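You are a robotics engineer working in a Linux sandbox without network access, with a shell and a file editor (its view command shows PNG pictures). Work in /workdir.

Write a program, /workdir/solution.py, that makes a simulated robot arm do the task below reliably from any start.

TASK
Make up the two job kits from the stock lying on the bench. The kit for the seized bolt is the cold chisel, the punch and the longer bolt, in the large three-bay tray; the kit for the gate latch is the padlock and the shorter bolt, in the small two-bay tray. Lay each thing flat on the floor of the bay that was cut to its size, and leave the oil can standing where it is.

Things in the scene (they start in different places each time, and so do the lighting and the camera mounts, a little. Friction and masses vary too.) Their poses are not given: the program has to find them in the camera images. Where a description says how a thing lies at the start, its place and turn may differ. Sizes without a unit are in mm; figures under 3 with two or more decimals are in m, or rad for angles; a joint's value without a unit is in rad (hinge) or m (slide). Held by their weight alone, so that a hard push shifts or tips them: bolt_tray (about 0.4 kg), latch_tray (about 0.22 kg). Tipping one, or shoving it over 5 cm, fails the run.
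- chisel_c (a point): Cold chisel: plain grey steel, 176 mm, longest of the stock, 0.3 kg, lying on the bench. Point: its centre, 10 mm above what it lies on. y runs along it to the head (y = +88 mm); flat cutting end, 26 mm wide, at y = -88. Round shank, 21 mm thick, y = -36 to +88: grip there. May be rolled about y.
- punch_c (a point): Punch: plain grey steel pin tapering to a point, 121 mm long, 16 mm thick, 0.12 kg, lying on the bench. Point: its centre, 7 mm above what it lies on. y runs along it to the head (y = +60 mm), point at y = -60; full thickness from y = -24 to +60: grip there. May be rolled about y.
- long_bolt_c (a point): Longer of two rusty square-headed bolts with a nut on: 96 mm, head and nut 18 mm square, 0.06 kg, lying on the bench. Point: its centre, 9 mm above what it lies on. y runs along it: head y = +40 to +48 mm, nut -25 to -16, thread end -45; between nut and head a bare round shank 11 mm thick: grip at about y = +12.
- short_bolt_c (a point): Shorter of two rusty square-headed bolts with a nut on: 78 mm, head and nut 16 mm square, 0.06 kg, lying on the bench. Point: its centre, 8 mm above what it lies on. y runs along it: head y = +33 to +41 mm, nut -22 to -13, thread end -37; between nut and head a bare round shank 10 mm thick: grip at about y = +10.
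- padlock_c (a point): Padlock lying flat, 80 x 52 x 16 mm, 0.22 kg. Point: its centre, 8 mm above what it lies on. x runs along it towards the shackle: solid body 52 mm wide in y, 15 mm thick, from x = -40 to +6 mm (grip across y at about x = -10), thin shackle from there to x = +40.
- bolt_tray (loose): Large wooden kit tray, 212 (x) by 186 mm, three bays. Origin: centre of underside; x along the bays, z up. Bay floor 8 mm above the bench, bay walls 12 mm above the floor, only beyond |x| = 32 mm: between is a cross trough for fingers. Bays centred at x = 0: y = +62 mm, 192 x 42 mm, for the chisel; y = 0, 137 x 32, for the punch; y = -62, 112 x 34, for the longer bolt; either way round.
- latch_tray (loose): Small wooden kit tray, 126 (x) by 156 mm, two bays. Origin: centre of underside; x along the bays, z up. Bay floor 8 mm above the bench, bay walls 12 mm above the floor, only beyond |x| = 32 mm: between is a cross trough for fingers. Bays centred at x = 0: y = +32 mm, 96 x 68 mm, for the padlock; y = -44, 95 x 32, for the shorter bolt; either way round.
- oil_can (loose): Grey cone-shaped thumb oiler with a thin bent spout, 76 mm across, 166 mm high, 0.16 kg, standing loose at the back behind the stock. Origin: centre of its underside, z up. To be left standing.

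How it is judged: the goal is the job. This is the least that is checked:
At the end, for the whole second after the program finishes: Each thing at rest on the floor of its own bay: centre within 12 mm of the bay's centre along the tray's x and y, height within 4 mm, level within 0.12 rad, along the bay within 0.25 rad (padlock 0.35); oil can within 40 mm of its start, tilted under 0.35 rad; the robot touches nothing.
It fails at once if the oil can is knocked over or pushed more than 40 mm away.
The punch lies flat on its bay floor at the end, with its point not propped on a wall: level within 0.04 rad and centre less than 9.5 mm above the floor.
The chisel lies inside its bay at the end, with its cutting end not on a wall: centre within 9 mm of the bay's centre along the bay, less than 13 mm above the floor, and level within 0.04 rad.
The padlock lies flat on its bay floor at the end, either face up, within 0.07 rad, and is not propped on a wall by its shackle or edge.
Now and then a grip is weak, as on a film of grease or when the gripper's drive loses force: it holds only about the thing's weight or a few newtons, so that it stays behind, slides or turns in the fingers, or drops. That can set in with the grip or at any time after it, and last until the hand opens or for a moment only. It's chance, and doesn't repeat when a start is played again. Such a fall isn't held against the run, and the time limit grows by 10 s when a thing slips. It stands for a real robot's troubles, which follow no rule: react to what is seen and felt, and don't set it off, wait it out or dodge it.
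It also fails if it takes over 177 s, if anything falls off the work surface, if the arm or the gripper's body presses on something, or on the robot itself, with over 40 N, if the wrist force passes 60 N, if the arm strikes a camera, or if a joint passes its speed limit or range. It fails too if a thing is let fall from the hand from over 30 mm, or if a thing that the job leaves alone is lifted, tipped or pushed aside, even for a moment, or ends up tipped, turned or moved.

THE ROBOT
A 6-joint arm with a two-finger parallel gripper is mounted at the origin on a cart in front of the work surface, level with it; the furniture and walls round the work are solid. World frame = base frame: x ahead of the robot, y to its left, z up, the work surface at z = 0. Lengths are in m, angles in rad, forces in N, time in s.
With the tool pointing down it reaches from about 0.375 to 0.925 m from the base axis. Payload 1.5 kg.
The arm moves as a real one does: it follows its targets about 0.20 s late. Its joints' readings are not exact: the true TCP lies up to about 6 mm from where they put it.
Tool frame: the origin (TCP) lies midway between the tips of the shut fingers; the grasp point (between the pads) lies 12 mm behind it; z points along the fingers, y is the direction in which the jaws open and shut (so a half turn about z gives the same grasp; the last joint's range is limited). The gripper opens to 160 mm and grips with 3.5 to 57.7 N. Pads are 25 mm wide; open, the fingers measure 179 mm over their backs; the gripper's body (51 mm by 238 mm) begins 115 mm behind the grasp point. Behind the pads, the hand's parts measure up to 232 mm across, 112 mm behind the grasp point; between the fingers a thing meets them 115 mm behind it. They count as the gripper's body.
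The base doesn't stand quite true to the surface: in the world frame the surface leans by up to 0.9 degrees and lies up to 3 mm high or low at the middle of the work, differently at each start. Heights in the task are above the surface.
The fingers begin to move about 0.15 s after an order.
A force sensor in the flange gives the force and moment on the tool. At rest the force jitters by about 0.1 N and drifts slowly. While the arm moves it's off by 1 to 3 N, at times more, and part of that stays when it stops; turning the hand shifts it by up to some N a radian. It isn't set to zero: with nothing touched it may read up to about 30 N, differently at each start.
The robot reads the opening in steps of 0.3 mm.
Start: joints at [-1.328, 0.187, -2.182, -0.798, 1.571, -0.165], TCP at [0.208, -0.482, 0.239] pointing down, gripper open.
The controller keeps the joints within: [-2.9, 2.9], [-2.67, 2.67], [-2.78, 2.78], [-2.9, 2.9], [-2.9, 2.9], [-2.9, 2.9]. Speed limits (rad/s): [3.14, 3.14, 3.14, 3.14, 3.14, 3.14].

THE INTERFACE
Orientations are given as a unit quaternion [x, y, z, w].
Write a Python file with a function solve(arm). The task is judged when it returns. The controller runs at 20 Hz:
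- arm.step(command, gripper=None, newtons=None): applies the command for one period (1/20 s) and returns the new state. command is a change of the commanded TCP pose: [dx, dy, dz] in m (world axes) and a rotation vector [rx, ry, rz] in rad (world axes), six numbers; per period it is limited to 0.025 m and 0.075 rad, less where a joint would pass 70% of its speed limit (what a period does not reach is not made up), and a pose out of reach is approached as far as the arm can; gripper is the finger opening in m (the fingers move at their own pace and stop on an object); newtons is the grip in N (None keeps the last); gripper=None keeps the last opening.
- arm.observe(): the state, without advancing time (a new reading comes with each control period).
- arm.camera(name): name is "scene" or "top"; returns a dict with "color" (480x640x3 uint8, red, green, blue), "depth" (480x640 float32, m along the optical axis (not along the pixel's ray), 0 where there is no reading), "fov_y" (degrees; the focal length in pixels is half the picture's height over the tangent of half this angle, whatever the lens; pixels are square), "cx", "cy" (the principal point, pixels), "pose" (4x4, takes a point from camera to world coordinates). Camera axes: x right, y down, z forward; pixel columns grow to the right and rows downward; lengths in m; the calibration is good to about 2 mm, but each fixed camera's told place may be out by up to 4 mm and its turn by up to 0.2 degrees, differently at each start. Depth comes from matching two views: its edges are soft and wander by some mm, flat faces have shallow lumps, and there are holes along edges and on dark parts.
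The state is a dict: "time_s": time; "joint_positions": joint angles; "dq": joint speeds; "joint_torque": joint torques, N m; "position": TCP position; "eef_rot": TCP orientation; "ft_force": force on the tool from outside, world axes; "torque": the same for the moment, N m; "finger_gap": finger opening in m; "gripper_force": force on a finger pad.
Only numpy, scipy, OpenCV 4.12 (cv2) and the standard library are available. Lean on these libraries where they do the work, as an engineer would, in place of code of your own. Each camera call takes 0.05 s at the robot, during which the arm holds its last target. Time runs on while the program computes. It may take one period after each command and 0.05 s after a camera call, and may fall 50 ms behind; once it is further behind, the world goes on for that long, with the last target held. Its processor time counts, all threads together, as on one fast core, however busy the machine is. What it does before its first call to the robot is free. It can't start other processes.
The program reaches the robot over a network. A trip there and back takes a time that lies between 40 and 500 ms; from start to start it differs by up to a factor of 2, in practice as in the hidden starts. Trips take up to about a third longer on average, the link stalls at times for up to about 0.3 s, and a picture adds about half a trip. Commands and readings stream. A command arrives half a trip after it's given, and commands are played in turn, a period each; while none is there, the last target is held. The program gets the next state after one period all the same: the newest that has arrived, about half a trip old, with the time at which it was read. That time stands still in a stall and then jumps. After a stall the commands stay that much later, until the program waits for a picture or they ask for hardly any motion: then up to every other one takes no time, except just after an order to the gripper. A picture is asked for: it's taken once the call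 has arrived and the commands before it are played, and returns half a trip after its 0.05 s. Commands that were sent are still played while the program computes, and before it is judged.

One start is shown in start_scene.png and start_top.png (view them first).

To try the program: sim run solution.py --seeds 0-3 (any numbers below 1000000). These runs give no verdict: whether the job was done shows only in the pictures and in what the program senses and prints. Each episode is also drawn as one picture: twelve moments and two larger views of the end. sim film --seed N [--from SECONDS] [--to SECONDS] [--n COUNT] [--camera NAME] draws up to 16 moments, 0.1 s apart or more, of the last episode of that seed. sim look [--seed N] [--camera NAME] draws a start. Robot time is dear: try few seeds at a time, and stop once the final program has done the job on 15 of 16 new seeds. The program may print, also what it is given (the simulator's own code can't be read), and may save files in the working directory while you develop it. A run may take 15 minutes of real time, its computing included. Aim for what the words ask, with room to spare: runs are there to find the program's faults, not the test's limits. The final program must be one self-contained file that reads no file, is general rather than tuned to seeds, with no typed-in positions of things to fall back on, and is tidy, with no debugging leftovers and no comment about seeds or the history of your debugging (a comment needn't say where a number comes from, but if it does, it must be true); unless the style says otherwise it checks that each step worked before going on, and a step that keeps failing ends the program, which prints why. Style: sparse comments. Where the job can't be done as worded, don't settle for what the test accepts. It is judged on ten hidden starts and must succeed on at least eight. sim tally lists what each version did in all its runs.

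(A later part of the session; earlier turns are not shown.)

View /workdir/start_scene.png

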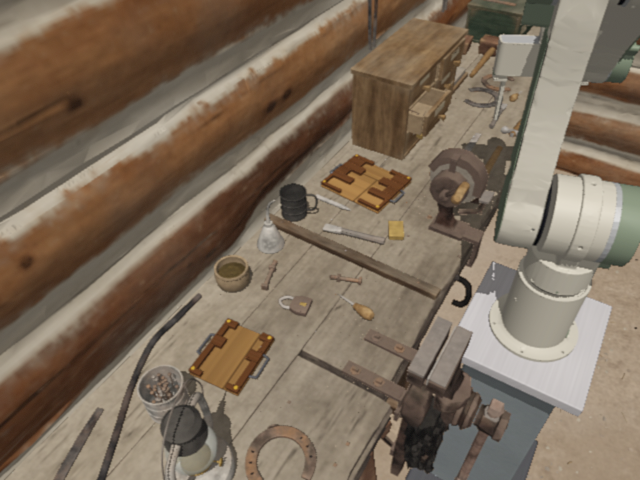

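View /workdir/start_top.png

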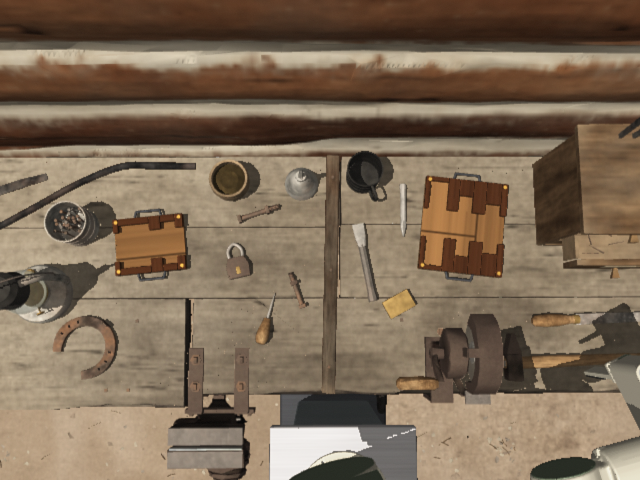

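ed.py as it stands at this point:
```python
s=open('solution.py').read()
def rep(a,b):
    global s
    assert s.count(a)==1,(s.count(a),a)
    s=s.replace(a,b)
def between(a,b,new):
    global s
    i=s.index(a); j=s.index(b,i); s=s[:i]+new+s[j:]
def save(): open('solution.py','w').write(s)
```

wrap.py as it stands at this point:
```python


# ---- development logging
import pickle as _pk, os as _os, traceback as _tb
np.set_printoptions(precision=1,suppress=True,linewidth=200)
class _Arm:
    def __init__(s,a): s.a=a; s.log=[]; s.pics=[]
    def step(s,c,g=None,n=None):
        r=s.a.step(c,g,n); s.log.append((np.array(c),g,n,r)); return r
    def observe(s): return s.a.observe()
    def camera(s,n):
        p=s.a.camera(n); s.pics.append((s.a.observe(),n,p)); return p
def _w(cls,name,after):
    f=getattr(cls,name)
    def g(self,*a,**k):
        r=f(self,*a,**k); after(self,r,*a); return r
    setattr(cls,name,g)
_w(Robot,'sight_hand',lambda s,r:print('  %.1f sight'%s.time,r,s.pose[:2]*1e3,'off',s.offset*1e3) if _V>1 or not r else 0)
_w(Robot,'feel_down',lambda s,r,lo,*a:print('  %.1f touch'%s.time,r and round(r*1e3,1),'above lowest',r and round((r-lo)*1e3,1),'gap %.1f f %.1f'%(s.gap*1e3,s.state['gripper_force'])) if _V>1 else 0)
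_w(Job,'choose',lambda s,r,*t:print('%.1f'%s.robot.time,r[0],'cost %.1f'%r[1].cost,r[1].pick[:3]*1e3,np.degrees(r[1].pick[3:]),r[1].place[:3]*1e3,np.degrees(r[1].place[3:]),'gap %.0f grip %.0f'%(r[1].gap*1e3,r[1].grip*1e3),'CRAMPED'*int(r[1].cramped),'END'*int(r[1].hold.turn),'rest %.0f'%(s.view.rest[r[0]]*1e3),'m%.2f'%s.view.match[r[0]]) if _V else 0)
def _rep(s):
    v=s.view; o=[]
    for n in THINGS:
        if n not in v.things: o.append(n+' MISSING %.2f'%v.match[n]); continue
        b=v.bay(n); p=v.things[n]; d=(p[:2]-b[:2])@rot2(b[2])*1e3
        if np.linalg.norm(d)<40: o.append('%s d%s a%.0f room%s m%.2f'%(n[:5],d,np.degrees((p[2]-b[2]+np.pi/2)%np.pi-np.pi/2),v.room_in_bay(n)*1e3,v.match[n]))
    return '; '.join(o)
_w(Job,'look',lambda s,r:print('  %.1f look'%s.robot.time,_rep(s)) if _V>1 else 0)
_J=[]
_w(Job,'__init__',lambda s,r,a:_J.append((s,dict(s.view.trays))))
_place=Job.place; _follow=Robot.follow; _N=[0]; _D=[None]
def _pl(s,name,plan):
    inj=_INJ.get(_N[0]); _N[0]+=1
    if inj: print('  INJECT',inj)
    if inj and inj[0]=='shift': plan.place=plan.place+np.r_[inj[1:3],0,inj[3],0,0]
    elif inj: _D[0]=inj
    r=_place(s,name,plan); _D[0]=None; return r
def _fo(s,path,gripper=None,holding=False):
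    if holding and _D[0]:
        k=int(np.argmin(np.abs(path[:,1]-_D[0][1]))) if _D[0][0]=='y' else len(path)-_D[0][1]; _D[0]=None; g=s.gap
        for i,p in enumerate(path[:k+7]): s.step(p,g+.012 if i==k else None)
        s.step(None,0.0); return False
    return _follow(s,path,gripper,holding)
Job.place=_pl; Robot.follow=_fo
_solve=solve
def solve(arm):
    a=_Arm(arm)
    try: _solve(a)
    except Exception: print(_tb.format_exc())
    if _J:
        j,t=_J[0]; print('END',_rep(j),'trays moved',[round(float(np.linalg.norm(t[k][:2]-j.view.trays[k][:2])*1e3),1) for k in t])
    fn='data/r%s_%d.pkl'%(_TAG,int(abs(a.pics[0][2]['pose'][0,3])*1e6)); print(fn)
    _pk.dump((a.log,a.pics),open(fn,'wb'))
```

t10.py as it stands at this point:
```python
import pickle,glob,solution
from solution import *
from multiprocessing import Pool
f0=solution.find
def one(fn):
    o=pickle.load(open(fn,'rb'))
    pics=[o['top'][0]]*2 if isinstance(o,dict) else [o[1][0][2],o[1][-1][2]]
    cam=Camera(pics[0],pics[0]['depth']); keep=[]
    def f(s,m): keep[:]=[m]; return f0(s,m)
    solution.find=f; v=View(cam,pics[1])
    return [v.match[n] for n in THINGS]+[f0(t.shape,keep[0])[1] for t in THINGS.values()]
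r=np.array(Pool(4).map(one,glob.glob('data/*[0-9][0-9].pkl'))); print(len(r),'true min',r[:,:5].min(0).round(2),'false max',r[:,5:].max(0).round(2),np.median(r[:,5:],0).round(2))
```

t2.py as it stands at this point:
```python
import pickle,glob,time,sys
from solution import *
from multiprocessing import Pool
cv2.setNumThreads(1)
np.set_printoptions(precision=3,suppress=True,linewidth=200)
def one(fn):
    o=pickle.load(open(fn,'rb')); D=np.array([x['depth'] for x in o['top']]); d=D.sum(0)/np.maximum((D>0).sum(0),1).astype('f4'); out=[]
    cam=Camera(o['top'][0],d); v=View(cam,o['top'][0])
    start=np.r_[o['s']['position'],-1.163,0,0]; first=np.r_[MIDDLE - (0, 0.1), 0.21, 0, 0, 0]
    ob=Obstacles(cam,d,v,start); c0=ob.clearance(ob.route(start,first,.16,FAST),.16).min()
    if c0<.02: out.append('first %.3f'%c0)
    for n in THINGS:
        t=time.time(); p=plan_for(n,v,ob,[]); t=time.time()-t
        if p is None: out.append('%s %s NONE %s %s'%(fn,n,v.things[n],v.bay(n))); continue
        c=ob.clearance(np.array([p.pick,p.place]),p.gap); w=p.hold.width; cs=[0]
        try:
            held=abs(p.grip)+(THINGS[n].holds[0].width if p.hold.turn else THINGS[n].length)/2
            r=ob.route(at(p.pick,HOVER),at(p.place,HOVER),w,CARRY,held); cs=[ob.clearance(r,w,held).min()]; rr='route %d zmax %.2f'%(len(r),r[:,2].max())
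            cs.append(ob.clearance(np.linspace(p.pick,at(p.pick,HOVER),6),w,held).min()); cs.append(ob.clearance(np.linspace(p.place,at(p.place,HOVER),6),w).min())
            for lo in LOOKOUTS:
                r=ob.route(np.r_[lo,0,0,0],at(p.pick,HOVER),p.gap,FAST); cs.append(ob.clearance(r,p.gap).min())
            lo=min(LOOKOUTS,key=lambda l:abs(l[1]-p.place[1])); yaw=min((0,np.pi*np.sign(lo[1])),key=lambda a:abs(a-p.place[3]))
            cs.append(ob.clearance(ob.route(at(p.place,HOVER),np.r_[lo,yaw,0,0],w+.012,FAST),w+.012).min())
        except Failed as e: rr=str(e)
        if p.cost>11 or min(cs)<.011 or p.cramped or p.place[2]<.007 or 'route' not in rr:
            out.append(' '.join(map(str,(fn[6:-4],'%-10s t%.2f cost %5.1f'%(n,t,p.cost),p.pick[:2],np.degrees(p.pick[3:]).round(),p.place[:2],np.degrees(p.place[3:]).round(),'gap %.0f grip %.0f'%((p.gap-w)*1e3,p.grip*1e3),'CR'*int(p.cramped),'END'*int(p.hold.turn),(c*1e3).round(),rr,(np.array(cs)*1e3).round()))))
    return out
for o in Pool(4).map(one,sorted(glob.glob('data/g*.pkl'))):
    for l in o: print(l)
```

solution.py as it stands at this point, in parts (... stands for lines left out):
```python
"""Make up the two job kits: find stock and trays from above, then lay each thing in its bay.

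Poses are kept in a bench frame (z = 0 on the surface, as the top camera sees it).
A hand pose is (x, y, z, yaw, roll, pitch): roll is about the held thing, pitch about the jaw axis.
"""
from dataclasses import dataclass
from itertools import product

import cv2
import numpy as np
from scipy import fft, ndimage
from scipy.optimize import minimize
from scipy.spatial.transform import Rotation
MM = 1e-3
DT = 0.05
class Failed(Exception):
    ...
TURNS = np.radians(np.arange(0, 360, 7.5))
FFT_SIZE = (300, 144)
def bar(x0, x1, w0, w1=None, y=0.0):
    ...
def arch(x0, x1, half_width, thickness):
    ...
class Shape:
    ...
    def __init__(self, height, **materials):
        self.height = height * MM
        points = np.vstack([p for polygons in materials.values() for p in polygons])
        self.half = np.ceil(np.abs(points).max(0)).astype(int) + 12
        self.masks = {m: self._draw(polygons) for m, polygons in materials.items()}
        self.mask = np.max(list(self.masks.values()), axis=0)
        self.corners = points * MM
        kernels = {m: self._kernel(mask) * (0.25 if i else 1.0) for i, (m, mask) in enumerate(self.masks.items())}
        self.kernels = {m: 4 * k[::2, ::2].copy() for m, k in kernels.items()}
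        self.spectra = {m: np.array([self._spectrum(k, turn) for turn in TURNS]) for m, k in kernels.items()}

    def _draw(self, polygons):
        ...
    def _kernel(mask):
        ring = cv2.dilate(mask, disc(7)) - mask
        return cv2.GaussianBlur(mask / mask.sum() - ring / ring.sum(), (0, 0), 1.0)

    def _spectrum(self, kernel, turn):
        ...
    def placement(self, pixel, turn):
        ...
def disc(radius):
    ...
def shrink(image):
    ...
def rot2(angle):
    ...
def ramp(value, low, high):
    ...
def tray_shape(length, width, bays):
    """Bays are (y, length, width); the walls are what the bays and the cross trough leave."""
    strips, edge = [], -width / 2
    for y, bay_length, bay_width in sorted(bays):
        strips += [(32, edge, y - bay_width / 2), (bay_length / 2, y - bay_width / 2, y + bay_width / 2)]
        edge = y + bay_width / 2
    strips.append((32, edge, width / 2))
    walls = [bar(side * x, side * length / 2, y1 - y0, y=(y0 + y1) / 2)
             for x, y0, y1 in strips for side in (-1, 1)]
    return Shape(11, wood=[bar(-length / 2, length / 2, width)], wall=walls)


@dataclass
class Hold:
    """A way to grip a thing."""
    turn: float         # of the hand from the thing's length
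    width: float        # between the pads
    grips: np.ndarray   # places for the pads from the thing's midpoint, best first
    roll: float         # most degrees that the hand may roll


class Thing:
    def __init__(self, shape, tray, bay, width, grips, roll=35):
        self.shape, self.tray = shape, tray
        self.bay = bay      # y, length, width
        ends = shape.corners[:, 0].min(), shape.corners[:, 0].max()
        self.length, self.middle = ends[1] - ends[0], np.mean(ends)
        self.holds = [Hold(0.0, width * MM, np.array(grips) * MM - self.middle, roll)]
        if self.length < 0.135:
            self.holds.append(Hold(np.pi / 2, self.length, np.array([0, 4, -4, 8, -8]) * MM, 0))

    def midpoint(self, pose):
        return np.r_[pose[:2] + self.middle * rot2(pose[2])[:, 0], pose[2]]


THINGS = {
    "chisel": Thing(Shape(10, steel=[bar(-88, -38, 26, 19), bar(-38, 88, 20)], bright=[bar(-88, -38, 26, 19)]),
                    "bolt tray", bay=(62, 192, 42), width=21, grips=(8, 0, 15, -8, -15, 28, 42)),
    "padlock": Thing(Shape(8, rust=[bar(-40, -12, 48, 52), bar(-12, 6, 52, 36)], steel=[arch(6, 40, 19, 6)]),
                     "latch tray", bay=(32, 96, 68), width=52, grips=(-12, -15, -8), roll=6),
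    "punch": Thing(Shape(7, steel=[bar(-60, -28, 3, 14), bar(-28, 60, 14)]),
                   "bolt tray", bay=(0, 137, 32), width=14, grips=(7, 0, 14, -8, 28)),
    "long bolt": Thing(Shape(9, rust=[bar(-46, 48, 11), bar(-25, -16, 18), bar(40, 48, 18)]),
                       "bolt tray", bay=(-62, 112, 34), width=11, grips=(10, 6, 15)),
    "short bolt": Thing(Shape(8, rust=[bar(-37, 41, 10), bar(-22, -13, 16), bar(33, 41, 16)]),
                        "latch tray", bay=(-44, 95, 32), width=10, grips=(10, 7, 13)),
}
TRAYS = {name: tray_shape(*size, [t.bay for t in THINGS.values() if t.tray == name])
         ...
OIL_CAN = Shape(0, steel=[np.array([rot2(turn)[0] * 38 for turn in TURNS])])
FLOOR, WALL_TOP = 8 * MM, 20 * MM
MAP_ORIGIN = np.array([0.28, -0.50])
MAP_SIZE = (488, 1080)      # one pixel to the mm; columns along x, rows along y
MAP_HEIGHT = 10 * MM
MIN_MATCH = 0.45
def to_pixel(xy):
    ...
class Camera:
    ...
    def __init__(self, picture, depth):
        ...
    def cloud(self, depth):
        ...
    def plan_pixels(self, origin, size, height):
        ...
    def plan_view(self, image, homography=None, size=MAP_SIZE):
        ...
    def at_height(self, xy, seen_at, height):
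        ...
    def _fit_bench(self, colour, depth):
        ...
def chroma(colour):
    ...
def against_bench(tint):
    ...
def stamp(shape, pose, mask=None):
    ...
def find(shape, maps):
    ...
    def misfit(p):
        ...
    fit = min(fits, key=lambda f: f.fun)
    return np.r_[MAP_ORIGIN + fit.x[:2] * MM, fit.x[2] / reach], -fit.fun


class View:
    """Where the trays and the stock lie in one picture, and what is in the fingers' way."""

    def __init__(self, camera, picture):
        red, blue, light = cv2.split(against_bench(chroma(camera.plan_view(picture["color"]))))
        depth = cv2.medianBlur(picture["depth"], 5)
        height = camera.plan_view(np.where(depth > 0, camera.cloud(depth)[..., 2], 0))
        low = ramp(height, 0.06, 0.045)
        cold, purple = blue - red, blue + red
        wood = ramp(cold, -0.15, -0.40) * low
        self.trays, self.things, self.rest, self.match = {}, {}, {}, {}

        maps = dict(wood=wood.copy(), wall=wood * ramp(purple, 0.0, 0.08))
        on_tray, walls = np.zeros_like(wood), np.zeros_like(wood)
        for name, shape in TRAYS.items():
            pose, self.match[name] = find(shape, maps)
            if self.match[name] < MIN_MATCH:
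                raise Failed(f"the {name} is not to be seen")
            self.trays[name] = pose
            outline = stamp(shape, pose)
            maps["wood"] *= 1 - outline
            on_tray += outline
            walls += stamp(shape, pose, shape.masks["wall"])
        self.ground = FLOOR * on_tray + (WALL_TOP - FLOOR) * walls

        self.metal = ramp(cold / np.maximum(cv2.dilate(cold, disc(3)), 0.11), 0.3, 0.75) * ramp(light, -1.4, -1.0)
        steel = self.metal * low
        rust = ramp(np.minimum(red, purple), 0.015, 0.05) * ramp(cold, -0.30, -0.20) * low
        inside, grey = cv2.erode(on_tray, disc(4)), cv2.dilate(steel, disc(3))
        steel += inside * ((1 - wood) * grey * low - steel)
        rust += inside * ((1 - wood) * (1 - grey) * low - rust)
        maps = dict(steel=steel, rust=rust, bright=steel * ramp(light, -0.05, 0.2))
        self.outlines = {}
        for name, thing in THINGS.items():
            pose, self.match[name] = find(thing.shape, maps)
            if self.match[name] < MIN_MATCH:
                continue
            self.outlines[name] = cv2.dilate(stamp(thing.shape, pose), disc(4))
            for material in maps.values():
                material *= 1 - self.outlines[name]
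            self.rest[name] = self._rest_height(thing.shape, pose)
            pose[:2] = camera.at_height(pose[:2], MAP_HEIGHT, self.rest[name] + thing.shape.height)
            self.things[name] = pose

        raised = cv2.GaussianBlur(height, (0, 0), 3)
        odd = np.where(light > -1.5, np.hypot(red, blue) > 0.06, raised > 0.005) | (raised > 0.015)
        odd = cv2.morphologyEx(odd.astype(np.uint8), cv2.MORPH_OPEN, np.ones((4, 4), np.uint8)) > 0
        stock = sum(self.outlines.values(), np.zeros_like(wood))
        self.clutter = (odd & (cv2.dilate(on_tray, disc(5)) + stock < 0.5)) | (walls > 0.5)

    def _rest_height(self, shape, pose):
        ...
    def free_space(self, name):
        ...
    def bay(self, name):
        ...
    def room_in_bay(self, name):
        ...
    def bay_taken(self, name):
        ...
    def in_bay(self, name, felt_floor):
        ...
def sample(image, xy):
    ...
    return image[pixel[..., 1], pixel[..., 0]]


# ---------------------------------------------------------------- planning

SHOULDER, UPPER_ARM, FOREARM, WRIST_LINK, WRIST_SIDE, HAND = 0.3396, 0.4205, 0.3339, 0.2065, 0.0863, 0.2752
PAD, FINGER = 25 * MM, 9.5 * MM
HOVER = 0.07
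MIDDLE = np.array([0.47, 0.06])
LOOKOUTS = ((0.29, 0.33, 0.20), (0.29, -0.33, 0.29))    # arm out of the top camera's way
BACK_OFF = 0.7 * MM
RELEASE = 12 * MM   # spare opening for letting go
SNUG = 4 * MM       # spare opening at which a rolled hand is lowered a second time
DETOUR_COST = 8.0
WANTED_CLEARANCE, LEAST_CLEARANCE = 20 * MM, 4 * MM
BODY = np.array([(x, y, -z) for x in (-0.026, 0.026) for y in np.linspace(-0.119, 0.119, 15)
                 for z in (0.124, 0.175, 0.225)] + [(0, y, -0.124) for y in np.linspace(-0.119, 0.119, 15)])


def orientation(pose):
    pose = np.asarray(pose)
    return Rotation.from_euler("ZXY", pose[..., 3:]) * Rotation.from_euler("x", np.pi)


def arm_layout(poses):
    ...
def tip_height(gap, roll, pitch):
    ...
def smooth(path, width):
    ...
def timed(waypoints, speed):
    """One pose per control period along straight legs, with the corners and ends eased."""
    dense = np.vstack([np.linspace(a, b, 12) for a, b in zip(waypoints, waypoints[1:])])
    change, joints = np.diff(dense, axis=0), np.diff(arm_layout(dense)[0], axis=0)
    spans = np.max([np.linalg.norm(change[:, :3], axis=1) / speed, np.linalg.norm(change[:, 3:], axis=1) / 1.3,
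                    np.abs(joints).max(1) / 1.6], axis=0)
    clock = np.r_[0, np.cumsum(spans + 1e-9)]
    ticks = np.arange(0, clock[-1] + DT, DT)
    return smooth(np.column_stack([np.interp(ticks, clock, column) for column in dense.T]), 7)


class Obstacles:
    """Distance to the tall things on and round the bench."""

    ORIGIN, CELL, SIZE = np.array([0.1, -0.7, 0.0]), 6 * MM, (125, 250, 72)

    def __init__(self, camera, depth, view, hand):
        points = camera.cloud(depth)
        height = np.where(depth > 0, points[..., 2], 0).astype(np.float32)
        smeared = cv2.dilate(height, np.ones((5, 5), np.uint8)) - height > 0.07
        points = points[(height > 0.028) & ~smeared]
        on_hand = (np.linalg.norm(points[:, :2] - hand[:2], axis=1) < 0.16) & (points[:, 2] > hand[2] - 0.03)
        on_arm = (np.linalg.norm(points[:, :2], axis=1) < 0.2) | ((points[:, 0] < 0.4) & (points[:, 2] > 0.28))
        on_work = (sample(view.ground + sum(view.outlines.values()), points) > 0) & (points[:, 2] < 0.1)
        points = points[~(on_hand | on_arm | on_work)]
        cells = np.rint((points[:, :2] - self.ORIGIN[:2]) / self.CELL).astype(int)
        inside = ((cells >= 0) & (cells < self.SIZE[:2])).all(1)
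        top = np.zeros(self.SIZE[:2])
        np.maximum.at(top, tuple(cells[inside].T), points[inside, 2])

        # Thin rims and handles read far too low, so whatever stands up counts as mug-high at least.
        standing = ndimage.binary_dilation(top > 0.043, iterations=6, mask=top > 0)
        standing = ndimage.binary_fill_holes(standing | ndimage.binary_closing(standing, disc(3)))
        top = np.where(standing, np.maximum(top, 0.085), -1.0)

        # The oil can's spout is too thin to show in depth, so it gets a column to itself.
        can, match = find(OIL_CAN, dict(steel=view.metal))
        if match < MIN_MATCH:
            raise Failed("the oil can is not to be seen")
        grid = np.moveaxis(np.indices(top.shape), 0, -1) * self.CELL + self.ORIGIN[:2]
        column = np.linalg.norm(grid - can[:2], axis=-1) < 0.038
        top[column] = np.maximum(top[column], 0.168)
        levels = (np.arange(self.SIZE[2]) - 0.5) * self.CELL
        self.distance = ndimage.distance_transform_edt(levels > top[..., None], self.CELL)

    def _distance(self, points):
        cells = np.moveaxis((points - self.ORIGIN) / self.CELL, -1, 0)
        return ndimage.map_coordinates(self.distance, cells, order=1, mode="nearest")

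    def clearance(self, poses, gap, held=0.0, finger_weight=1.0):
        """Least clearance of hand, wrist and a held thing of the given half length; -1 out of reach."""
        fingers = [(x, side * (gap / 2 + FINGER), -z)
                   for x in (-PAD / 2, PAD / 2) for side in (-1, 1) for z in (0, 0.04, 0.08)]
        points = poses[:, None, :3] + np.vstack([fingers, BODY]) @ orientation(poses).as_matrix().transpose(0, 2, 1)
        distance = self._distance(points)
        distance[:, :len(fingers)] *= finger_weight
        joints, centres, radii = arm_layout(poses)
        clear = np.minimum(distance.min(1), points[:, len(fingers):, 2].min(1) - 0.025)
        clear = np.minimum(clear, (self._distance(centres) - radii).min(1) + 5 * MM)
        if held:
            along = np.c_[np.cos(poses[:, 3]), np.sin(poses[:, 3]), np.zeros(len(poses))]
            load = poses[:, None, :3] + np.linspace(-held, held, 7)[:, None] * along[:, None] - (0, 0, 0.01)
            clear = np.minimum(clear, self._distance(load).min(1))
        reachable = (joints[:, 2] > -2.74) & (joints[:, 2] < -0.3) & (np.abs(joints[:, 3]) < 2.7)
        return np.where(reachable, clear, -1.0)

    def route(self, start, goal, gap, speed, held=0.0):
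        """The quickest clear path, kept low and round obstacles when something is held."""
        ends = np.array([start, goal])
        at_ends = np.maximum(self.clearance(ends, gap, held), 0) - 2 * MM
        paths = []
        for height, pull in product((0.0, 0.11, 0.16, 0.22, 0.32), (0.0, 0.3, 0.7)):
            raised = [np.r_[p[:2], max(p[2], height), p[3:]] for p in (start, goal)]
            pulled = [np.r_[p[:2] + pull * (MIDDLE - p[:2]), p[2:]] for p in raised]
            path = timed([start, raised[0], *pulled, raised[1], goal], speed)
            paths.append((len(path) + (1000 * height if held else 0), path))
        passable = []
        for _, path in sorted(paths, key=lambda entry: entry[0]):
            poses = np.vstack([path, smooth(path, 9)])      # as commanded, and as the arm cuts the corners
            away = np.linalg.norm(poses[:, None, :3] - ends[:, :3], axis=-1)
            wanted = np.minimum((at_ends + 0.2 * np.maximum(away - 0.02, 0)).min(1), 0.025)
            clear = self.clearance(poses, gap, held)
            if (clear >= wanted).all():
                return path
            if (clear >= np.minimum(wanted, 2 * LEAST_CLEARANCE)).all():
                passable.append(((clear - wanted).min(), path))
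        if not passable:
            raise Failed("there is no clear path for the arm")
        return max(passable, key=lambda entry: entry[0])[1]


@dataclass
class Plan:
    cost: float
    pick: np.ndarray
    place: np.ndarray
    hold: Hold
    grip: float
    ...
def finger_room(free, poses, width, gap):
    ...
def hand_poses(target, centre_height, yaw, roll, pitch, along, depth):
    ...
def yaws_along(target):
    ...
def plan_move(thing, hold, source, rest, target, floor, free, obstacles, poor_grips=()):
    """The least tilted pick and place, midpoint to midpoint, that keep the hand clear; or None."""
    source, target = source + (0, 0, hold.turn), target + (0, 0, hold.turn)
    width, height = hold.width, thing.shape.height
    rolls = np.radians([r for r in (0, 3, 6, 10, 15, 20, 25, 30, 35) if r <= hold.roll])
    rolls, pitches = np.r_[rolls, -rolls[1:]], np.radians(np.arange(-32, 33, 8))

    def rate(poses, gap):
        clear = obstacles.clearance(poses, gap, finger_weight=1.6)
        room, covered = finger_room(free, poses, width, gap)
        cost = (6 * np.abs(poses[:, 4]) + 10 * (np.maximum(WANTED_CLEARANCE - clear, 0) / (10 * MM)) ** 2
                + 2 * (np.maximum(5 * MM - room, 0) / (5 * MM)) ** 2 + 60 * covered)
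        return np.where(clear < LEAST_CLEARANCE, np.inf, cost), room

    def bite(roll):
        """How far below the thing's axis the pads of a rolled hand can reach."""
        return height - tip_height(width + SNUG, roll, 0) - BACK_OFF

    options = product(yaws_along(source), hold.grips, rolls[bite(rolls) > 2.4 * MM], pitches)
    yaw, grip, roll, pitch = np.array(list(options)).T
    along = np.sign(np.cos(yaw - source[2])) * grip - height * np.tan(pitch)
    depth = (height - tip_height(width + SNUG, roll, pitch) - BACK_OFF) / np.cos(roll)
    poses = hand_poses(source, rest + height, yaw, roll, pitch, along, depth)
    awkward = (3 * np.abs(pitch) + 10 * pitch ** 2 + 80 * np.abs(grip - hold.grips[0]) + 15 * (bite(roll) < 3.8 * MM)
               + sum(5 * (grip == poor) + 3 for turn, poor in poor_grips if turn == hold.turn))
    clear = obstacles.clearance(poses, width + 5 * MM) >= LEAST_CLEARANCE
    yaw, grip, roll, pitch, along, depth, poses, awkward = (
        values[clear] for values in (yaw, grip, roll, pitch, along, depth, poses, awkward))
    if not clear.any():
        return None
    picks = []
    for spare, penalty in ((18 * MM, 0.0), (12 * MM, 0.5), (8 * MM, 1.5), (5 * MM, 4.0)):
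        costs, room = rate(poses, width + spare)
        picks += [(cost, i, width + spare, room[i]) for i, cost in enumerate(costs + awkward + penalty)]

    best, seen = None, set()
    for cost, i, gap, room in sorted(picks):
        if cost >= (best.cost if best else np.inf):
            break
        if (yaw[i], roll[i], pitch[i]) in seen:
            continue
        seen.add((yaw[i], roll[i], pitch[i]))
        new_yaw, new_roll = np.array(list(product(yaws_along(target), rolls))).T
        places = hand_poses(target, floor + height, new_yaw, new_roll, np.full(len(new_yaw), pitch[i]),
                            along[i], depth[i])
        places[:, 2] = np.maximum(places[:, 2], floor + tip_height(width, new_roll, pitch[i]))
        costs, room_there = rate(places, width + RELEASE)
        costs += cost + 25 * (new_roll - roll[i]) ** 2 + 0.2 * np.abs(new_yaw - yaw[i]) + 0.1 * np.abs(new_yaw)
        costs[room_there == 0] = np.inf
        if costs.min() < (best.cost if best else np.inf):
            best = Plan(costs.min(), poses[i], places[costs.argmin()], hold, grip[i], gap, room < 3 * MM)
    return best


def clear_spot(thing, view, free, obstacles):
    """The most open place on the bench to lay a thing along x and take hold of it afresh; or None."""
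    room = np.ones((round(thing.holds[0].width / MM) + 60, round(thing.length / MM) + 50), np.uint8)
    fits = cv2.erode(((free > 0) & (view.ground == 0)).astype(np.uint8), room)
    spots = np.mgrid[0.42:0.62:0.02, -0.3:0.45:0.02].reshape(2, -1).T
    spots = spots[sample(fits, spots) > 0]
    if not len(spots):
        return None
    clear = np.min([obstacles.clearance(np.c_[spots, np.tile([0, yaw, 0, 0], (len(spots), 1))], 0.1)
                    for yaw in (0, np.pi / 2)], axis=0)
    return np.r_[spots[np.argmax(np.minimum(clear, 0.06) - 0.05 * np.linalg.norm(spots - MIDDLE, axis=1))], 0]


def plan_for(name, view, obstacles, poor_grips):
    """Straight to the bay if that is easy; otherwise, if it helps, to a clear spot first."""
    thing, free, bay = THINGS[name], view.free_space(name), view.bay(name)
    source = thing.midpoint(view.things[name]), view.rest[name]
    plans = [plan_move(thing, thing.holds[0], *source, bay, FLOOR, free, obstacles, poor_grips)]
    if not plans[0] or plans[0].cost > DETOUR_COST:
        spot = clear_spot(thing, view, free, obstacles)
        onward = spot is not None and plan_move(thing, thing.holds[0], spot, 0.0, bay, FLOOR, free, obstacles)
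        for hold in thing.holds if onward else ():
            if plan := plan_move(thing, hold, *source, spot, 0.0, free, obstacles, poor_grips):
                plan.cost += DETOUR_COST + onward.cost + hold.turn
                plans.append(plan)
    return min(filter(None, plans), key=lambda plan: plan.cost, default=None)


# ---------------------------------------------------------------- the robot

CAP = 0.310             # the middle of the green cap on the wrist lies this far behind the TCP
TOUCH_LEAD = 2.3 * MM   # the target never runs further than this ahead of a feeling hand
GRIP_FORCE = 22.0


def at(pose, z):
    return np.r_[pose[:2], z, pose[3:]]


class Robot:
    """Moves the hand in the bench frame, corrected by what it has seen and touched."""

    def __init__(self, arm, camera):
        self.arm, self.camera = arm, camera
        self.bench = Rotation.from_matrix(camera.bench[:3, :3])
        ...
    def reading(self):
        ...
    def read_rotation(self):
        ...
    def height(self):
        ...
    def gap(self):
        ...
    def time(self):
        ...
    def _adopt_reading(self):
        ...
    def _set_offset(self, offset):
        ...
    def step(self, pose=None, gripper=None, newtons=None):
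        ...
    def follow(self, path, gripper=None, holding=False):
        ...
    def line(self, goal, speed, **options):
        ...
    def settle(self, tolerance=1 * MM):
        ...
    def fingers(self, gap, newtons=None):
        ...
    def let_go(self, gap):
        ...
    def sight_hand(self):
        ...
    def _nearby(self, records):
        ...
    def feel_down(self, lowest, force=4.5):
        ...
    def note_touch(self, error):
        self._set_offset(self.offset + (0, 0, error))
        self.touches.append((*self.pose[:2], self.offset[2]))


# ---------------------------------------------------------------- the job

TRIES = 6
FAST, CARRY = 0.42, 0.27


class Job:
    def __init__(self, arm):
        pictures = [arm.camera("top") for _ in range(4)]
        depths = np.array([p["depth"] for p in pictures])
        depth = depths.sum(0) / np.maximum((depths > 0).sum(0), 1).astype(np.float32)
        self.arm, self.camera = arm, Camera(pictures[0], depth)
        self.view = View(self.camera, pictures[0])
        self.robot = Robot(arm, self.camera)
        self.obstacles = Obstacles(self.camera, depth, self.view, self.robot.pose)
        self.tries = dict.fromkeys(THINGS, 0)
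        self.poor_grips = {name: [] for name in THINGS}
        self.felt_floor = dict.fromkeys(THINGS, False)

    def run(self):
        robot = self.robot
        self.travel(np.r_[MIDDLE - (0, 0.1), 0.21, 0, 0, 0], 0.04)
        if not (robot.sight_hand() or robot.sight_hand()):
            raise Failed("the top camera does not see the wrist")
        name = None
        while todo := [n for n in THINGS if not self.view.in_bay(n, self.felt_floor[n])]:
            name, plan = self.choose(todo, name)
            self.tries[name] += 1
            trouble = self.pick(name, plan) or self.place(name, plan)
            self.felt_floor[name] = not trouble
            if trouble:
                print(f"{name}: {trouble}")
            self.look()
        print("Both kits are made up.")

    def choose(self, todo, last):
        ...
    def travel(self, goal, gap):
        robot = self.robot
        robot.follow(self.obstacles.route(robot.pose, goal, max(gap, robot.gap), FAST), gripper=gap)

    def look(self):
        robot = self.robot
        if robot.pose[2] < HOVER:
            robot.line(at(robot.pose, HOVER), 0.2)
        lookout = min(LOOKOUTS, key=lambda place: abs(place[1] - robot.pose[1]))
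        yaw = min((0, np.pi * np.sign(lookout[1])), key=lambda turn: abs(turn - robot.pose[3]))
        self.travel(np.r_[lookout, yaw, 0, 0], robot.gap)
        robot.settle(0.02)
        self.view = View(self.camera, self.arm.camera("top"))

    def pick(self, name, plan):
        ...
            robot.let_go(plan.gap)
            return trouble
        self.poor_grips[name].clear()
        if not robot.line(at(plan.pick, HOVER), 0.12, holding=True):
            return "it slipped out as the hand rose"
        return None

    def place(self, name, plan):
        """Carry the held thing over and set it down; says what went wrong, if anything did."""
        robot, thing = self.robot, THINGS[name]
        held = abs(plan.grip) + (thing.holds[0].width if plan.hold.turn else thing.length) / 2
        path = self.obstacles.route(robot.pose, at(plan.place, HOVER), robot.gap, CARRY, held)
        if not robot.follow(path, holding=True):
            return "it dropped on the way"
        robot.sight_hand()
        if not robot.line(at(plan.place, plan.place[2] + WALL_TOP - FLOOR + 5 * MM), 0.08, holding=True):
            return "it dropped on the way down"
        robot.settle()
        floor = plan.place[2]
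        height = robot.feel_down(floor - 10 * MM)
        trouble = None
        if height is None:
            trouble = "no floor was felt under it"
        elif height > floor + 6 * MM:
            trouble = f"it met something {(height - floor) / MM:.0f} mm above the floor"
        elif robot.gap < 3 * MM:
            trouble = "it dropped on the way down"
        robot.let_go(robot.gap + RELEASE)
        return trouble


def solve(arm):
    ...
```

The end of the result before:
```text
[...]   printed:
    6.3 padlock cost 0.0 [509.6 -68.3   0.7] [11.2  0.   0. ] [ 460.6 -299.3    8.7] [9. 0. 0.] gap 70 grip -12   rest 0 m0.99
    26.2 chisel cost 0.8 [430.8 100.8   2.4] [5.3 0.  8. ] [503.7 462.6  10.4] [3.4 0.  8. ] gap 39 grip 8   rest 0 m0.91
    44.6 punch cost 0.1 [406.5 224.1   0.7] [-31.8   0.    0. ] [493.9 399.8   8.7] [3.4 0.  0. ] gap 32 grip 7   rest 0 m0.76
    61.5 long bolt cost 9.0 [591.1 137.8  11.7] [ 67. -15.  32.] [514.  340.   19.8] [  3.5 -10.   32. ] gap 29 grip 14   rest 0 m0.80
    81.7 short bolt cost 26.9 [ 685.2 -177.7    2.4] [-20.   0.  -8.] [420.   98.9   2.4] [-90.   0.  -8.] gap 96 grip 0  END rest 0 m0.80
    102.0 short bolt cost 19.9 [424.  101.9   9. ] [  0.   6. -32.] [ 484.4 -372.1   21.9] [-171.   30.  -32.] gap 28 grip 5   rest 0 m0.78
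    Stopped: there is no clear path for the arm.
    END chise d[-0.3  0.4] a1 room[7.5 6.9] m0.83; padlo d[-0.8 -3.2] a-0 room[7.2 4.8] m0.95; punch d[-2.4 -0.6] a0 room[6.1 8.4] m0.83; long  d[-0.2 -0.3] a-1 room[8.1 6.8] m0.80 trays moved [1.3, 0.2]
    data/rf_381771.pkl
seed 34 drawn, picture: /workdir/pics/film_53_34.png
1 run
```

```bash
cd /workdir; cat >> t10.py <<'E'
def two(fn):
    o=pickle.load(open(fn,'rb'))
    pics=[o['top'][0]]*2 if isinstance(o,dict) else [o[1][0][2],o[1][-1][2]]
    cam=Camera(pics[0],pics[0]['depth']); keep=[]
    def f(s,m): keep[:]=[m]; return f0(s,m)
    solution.find=f; v=View(cam,pics[1])
    return [(n,round(float(s),2),tuple(p[:2].round(2).tolist())) for n,t in THINGS.items() for p,s in [f0(t.shape,keep[0])]]
import collections
d=collections.defaultdict(list)
for r in Pool(4).map(two,glob.glob('data/*[0-9][0-9].pkl')):
    for n,s,p in r: d[n,round(p[0]*10)/10,round(p[1]*20)/20].append(s)
for k in sorted(d): print(k,len(d[k]),max(d[k]))
E
OMP_NUM_THREADS=1 python3 t10.py
```

```text
51 true min [0.83 0.92 0.68 0.77 0.66] false max [0.71 0.71 0.65 0.56 0.61] [0.37 0.63 0.58 0.43 0.5 ]
('chisel', 0.4, 0.05) 5 0.71
('chisel', 0.7, 0.45) 19 0.49
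('chisel', 0.7, 0.5) 21 0.38
('chisel', 0.8, 0.1) 1 0.2
('chisel', 0.8, 0.25) 3 0.44
('chisel', 0.8, 0.3) 2 0.41
('long bolt', 0.3, -0.2) 8 0.44
('long bolt', 0.4, -0.35) 1 0.56
('long bolt', 0.4, 0.35) 1 0.46
('long bolt', 0.4, 0.55) 10 0.43
('long bolt', 0.8, -0.4) 17 0.52
('long bolt', 0.8, -0.35) 3 0.45
('long bolt', 0.8, -0.3) 1 0.47
('long bolt', 0.8, -0.15) 8 0.51
('long bolt', 0.8, -0.1) 1 0.42
('long bolt', 0.8, 0.05) 1 0.5
('padlock', 0.3, -0.4) 10 0.68
('padlock', 0.3, -0.35) 21 0.68
('padlock', 0.3, 0.2) 1 0.66
('padlock', 0.3, 0.25) 2 0.71
('padlock', 0.3, 0.3) 7 0.69
('padlock', 0.3, 0.35) 10 0.68
('punch', 0.3, -0.45) 1 0.53
('punch', 0.7, 0.1) 1 0.32
('punch', 0.7, 0.4) 3 0.65
('punch', 0.7, 0.45) 5 0.64
('punch', 0.7, 0.5) 29 0.64
('punch', 0.7, 0.55) 4 0.63
('punch', 0.8, 0.2) 7 0.62
('punch', 0.8, 0.25) 1 0.64
('short bolt', 0.3, -0.4) 4 0.43
('short bolt', 0.3, -0.2) 17 0.55
('short bolt', 0.3, 0.35) 1 0.48
('short bolt', 0.4, -0.35) 1 0.61
('short bolt', 0.4, 0.35) 1 0.51
('short bolt', 0.8, -0.4) 6 0.52
('short bolt', 0.8, -0.35) 12 0.58
('short bolt', 0.8, -0.25) 1 0.48
('short bolt', 0.8, -0.15) 1 0.47
('short bolt', 0.8, -0.1) 7 0.55
```

```bash
cd /workdir; python3 - <<'E'
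from ed import *
rep("np.ceil(np.abs(points).max(0)).astype(int) + 12","np.ceil(np.abs(points).max(0)).astype(int) + (18, 10)")
rep('''        ring = cv2.dilate(mask, disc(7)) - mask
        return cv2.GaussianBlur(mask / mask.sum() - ring / ring.sum(), (0, 0), 1.0)''','''        """Rewards the material inside the mask; penalises it round about, and most beyond the ends."""
        ring = cv2.dilate(mask, disc(7)) - mask
        columns = np.flatnonzero(mask.any(0))
        ends = cv2.dilate(mask, np.ones((1, 31), np.uint8))
        ends[:, columns[0] - 1:columns[-1] + 2] = 0
        return cv2.GaussianBlur(mask / mask.sum() - ring / ring.sum() - 0.3 * ends / ends.sum(), (0, 0), 1.0)''')
rep("steel=[bar(-60, -28, 3, 14), bar(-28, 60, 14)]),","steel=[bar(-60, -28, 3, 14), bar(-28, 60, 14)], bright=[bar(-28, 60, 14)]),")
rep("    def __init__(self, camera, picture):\n        red,","    def __init__(self, camera, picture, scenery=None):\n        red,")
rep('''        self.outlines = {}
''','''        for material, mask in (scenery or {}).items():
            maps[material] *= 1 - mask * (1 - inside)
        self.outlines = {}
''')
rep('''        raised = cv2.G''','''        self.scenery = scenery or {material: cv2.dilate(rest, disc(1)) for material, rest in maps.items()}

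        raised = cv2.G''')
rep('View(self.camera, self.arm.camera("top"))','View(self.camera, self.arm.camera("top"), self.view.scenery)')
rep('''        self.robot = Robot(arm, self.camera)
''','''        if missing := [name for name in THINGS if name not in self.view.things]:
            raise Failed(f"not to be seen on the bench: {', '.join(missing)}")
        self.robot = Robot(arm, self.camera)
''')
# routes
rep('''        """The quickest clear path, kept low and round obstacles when something is held."""''','''        """The quickest clear path, kept low and round obstacles when something is held; or None."""''')
rep('''            pulled = [np.r_[p[:2] + pull * (MIDDLE - p[:2]), p[2:]] for p in raised]''','''            tilt = 1 if held else 1 - pull
            pulled = [np.r_[p[:2] + pull * (MIDDLE - p[:2]), p[2:4], tilt * p[4:]] for p in raised]''')
rep('''        if not passable:
            raise Failed("there is no clear path for the arm")
        return max(passable, key=lambda entry: entry[0])[1]
''','''        return max(passable, key=lambda entry: entry[0])[1] if passable else None
''')
rep('''    place: np.ndarray
''','''    place: np.ndarray
    carry: np.ndarray   # path from over the one to over the other
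''')
rep('''        if costs.min() < (best.cost if best else np.inf):
            best = Plan(costs.min(), poses[i], places[costs.argmin()], hold, grip[i], gap, room < 3 * MM)
    return best
''','''        if costs.min() < np.inf:
            heappush(ready, (costs.min(), i, gap, room, tuple(places[costs.argmin()])))
    return None
''')
rep('''    best, seen = None, set()
    for cost, i, gap, room in sorted(picks):
        if cost >= (best.cost if best else np.inf):
            break
        if (yaw''','''    # Picks are paired with places cheapest first; a pair is routed once no later pick can beat it.
    ready, seen = [], set()
    for cost, i, gap, room in sorted(picks) + [(np.inf, 0, 0, 0)]:
        while ready and ready[0][0] <= cost:
            total, j, pick_gap, pick_room, place = heappop(ready)
            held = abs(grip[j]) + (thing.holds[0].width if hold.turn else thing.length) / 2
            carry = obstacles.route(at(poses[j], HOVER), at(place, HOVER), width, CARRY, held)
            if carry is not None:
                return Plan(total, poses[j], np.array(place), carry, hold, grip[j], pick_gap, pick_room < 3 * MM)
        if cost == np.inf or (yaw''')
rep("from itertools import product","from heapq import heappop, heappush\nfrom itertools import product")
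rep('''def at(pose, z):
    return np.r_[pose[:2], z, pose[3:]]


''','')
rep("def orientation(pose):",'''def at(pose, z):
    return np.r_[pose[:2], z, pose[3:]]


def orientation(pose):''')
rep("TRIES = 6\nFAST, CARRY = 0.42, 0.27\n","TRIES = 6\n")
rep("HOVER = 0.07\n","HOVER = 0.07\nFAST, CARRY = 0.42, 0.27    # m/s\n")
between("        held = abs(plan.grip) +","            return \"it dropped on the way\"","        if not robot.follow(plan.carry, holding=True):\n")
rep("robot, thing = self.robot, THINGS[name]\n        if not robot.follow","robot = self.robot\n        if not robot.follow")
rep("def place(self, name, plan)","def place(self, plan)"); rep("self.place(name, plan)","self.place(plan)")
rep('''        robot.follow(self.obstacles.route(robot.pose, goal, max(gap, robot.gap), FAST), gripper=gap)
''','''        path = self.obstacles.route(robot.pose, goal, max(gap, robot.gap), FAST)
        if path is None:
            raise Failed("there is no clear path for the arm")
        robot.follow(path, gripper=gap)
''')
between("def clear_spot(","# ---------------------------------------------------------------- the robot",'''def clear_spots(thing, view, free, obstacles):
    """A few open places on the bench, well apart, to lay a thing along x and take hold of it afresh."""
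    room = np.ones((round(thing.holds[0].width / MM) + 60, round(thing.length / MM) + 50), np.uint8)
    fits = cv2.erode(((free > 0) & (view.ground == 0)).astype(np.uint8), room)
    spots = np.mgrid[0.42:0.62:0.02, -0.3:0.45:0.02].reshape(2, -1).T
    clear = np.min([obstacles.clearance(np.c_[spots, np.tile([0, yaw, 0, 0], (len(spots), 1))], 0.1)
                    for yaw in (0, np.pi / 2)], axis=0)
    merit = np.minimum(clear, 0.06) - 0.05 * np.linalg.norm(spots - MIDDLE, axis=1)
    merit[sample(fits, spots) == 0] = -np.inf
    for _ in range(3):
        if merit.max() > -np.inf:
            spot = spots[merit.argmax()]
            merit[np.linalg.norm(spots - spot, axis=1) < 0.09] = -np.inf
            yield np.r_[spot, 0]


def cheapest(plans):
    return min(filter(None, plans), key=lambda plan: plan.cost, default=None)


def plan_for(name, view, obstacles, poor_grips):
    """Straight to the bay if that is easy; otherwise, if it helps, to a clear spot first."""
    thing, free, bay = THINGS[name], view.free_space(name), view.bay(name)
    source = thing.midpoint(view.things[name]), view.rest[name]
    plans = [plan_move(thing, thing.holds[0], *source, bay, FLOOR, free, obstacles, poor_grips)]
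    if plans[0] and plans[0].cost < 1.25 * DETOUR_COST:
        return plans[0]
    for spot in clear_spots(thing, view, free, obstacles):
        onward = plan_move(thing, thing.holds[0], spot, 0.0, bay, FLOOR, free, obstacles)
        if not onward or plans[0] and plans[0].cost < DETOUR_COST + onward.cost:
            continue
        for hold in thing.holds:
            if plan := plan_move(thing, hold, *source, spot, 0.0, free, obstacles, poor_grips):
                plan.cost += DETOUR_COST + onward.cost + hold.turn
                plans.append(plan)
    return cheapest(plans)


''')
rep('''def cheapest(plans):
    return min(filter(None, plans), key=lambda plan: plan.cost, default=None)


''','')
rep("return cheapest(plans)","return min(filter(None, plans), key=lambda plan: plan.cost, default=None)")
save()
w=open('wrap.py').read().replace("def _pl(s,name,plan)","def _pl(s,plan)").replace("_place(s,name,plan)","_place(s,plan)"); open('wrap.py','w').write(w)
t=open('t10.py').read().replace("solution.find=f; v=View(cam,pics[1])","solution.find=f; v=View(cam,pics[1],None if isinstance(o,dict) else View(cam,pics[0]).scenery)").replace("print(len(r),","print(len(r),'true med',np.median(r[:,:5],0).round(2),"); open('t10.py','w').write(t)
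t=open('t2.py').read().replace("except Failed as e","except (Failed,TypeError) as e").replace("if p.cost>11","if t>.5 or p.cost>11"); open('t2.py','w').write(t)
E
OMP_NUM_THREADS=1 python3 t10.py; OMP_NUM_THREADS=1 python3 t2.py | cut -c1-200
```

```text
51 true med [0.94 0.97 0.94 0.8  0.79] true min [0.83 0.92 0.79 0.76 0.65] false max [0.62 0.68 0.63 0.46 0.56] [0.33 0.62 0.55 0.4  0.44]
('chisel', 0.3, -0.45) 1 0.29
('chisel', 0.3, -0.4) 3 0.32
('chisel', 0.3, -0.35) 1 0.14
('chisel', 0.3, 0.35) 2 0.3
('chisel', 0.3, 0.4) 1 0.18
('chisel', 0.3, 0.45) 1 0.26
('chisel', 0.4, 0.0) 1 0.36
('chisel', 0.4, 0.05) 4 0.62
('chisel', 0.7, 0.45) 11 0.46
('chisel', 0.7, 0.5) 22 0.37
('chisel', 0.8, 0.1) 1 0.2
('chisel', 0.8, 0.2) 1 0.35
('chisel', 0.8, 0.25) 2 0.35
('long bolt', 0.3, -0.35) 4 0.46
('long bolt', 0.3, -0.25) 1 0.24
('long bolt', 0.3, -0.2) 10 0.44
('long bolt', 0.4, -0.3) 1 0.17
('long bolt', 0.4, -0.25) 1 0.15
('long bolt', 0.4, 0.35) 1 0.08
('long bolt', 0.4, 0.55) 26 0.43
('long bolt', 0.6, -0.35) 1 0.1
('long bolt', 0.8, -0.4) 1 0.39
('long bolt', 0.8, -0.25) 1 0.09
('long bolt', 0.8, -0.15) 2 0.44
('long bolt', 0.8, -0.1) 2 0.44
('padlock', 0.3, -0.4) 8 0.63
('padlock', 0.3, -0.35) 19 0.68
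('padlock', 0.3, -0.25) 1 0.1
('padlock', 0.3, -0.2) 1 0.22
('padlock', 0.3, 0.2) 1 0.66
('padlock', 0.3, 0.3) 4 0.68
('padlock', 0.3, 0.35) 12 0.68
('padlock', 0.3, 0.5) 2 0.09
('padlock', 0.3, 0.55) 1 0.09
('padlock', 0.4, -0.35) 1 0.1
('padlock', 0.4, -0.3) 1 0.13
('punch', 0.3, -0.45) 3 0.62
('punch', 0.3, -0.4) 2 0.59
('punch', 0.3, 0.3) 1 0.57
('punch', 0.3, 0.35) 2 0.42
('punch', 0.3, 0.4) 1 0.46
('punch', 0.7, 0.1) 1 0.32
('punch', 0.7, 0.5) 34 0.63
('punch', 0.7, 0.55) 1 0.55
('punch', 0.8, 0.2) 6 0.63
('short bolt', 0.3, -0.4) 11 0.44
('short bolt', 0.3, -0.35) 4 0.42
('short bolt', 0.3, -0.25) 1 0.29
('short bolt', 0.3, -0.2) 23 0.56
('short bolt', 0.3, 0.35) 1 0.46
('short bolt', 0.4, -0.3) 3 0.22
('short bolt', 0.4, 0.55) 2 0.43
('short bolt', 0.6, -0.45) 1 0.1
('short bolt', 0.8, -0.35) 1 0.43
('short bolt', 0.8, -0.1) 4 0.51
2177436_940 long bolt  t0.75 cost  10.0 [0.468 0.214] [-29. -15.  16.] [ 0.604 -0.362] [ -5. -30.  16.] gap 18 grip 9   [61. 16.] route 53 zmax 0.07 [16. 61. 16. 97. 58. 16.]
2177447_941 padlock    t0.05 cost   0.5 [ 0.515 -0.128] [27.  3.  0.] [ 0.445 -0.282] [-4.  0.  0.] gap 18 grip -12   [28. 24.] route 21 zmax 0.07 [ 0. 28. 24. 94. 36. 37.]
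2177475_944 padlock    t0.07 cost   3.4 [ 0.648 -0.131] [0. 0. 0.] [0.47  0.405] [7. 0. 0.] gap 8 grip -12   [10. 60.] route 65 zmax 0.16 [14. 14. 60. 10. 10. 71.]
2177746_972 punch      t0.10 cost   1.2 [ 0.638 -0.15 ] [58. -3. -8.] [0.505 0.376] [ 7.  0. -8.] gap 18 grip 7   [22. 92.] route 63 zmax 0.16 [ 11.  11.  92.  22.  22. 101.]
2177811_981 short bolt t0.55 cost  11.3 [0.582 0.19 ] [ 48.   0. -24.] [0.516 0.24 ] [  0.   0. -24.] gap 18 grip 8   [19. 23.] route 23 zmax 0.07 [22. 19. 23. 32. 32. 67.]
z328229 padlock    t0.08 cost   0.0 [ 0.621 -0.094] [15.  0.  0.] [0.577 0.448] [2. 0. 0.] gap 18 grip -12   [37. 49.] route 64 zmax 0.16 [ 9.  9. 49. 37. 29. 70.]
z336343 short bolt t0.61 cost  15.0 [ 0.565 -0.067] [ 2.  0. 24.] [ 0.478 -0.35 ] [ 10. -20.  24.] gap 18 grip 8   [20. 12.] route 30 zmax 0.07 [12. 20. 12. 36. 27. 12.]
z343696 short bolt t0.83 cost  14.3 [ 0.694 -0.144] [-55.  10. -32.] [0.596 0.361] [  1.   3. -32.] gap 18 grip 5   [11. 65.] route 70 zmax 0.16 [11. 11. 65. 11. 11. 76.]
z349283 padlock    t0.36 cost  11.1 [0.561 0.189] [121.   0.  16.] [0.49  0.473] [-7.  0. 16.] gap 18 grip -8 CR  [42. 36.] route 43 zmax 0.07 [40. 42. 36. 52. 31. 39.]
z349283 long bolt  t0.77 cost  10.2 [ 0.571 -0.164] [ 13. -15.  16.] [ 0.571 -0.374] [ -4. -35.  16.] gap 18 grip 9   [40. 19.] route 24 zmax 0.07 [19. 40. 19. 77. 25. 19.]
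z350162 padlock    t0.37 cost  10.0 [0.609 0.155] [-26.   0.   0.] [0.56 0.2 ] [-90.   0.   0.] gap 18 grip 0  END [24. 38.] route 26 zmax 0.07 [32. 32. 41. 24. 24. 41.]
z350162 long bolt  t0.79 cost  13.7 [ 0.496 -0.121] [-46.  -6.  24.] [ 0.506 -0.353] [ -4. -30.  24.] gap 18 grip 9   [18. 16.] route 26 zmax 0.07 [16. 18. 16. 74. 32. 16.]
z353364 long bolt  t0.15 cost   4.8 [ 0.588 -0.094] [  4. -15.   8.] [ 0.627 -0.338] [ -4. -20.   8.] gap 18 grip 9   [23. 18.] route 27 zmax 0.07 [ 8.  8. 18. 34. 32. 18.]
z359350 padlock    t0.37 cost  10.0 [0.577 0.115] [-5.  0.  0.] [ 0.56 -0.06] [-90.   0.   0.] gap 18 grip 0  END [51. 33.] route 31 zmax 0.07 [26. 51. 41. 57. 52. 29.]
z361731 long bolt  t0.78 cost  18.2 [0.539 0.09 ] [ -9. -15.  24.] [ 0.517 -0.358] [  0. -30.  24.] gap 18 grip 14   [13. 14.] route 43 zmax 0.07 [14. 13. 14. 33. 33. 14.]
z362136 long bolt  t0.57 cost  14.9 [ 0.564 -0.049] [ -5. -15.   8.] [ 0.56  -0.356] [-10. -30.   8.] gap 18 grip 9   [21. 11.] route 37 zmax 0.07 [18. 21. 11. 28. 28. 18.]
z368672 short bolt t0.58 cost  10.3 [0.482 0.117] [ -1. -10.  24.] [ 0.53  -0.354] [  3. -30.  24.] gap 18 grip 8   [64. 22.] route 44 zmax 0.07 [22. 64. 22. 92. 57. 22.]
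z369130 punch      t0.07 cost   2.4 [ 0.687 -0.14 ] [-8.  0. -8.] [ 0.515 -0.304] [-180.    6.   -8.] gap 18 grip 7   [17. 23.] route 55 zmax 0.07 [ 7.  7. 23. 17. 17. 23.]
z369130 long bolt  t0.94 cost  17.0 [ 0.537 -0.129] [ 56. -15.  24.] [ 0.51  -0.365] [  0. -35.  24.] gap 18 grip 9   [20. 13.] route 26 zmax 0.07 [22. 20. 13. 60. 25. 22.]
z381771 short bolt t0.64 cost  24.1 [ 0.685 -0.177] [-20.   0.  -8.] [0.5   0.259] [-90.   0.  -8.] gap 18 grip 0  END [21. 50.] route 51 zmax 0.11 [21. 21. 50. 21. 21. 86.]
z386817 long bolt  t0.52 cost  20.5 [ 0.646 -0.129] [6. 0. 0.] [ 0.591 -0.14 ] [0. 0. 0.] gap 18 grip 9   [22. 36.] route 13 zmax 0.07 [26. 26. 36. 22. 22. 29.]
z386966 long bolt  t0.79 cost  11.8 [0.495 0.093] [ -1.  15. -16.] [ 0.586 -0.369] [-177.   35.  -16.] gap 18 grip 14   [21. 17.] route 69 zmax 0.16 [25. 21. 17. 48. 48. 25.]
```

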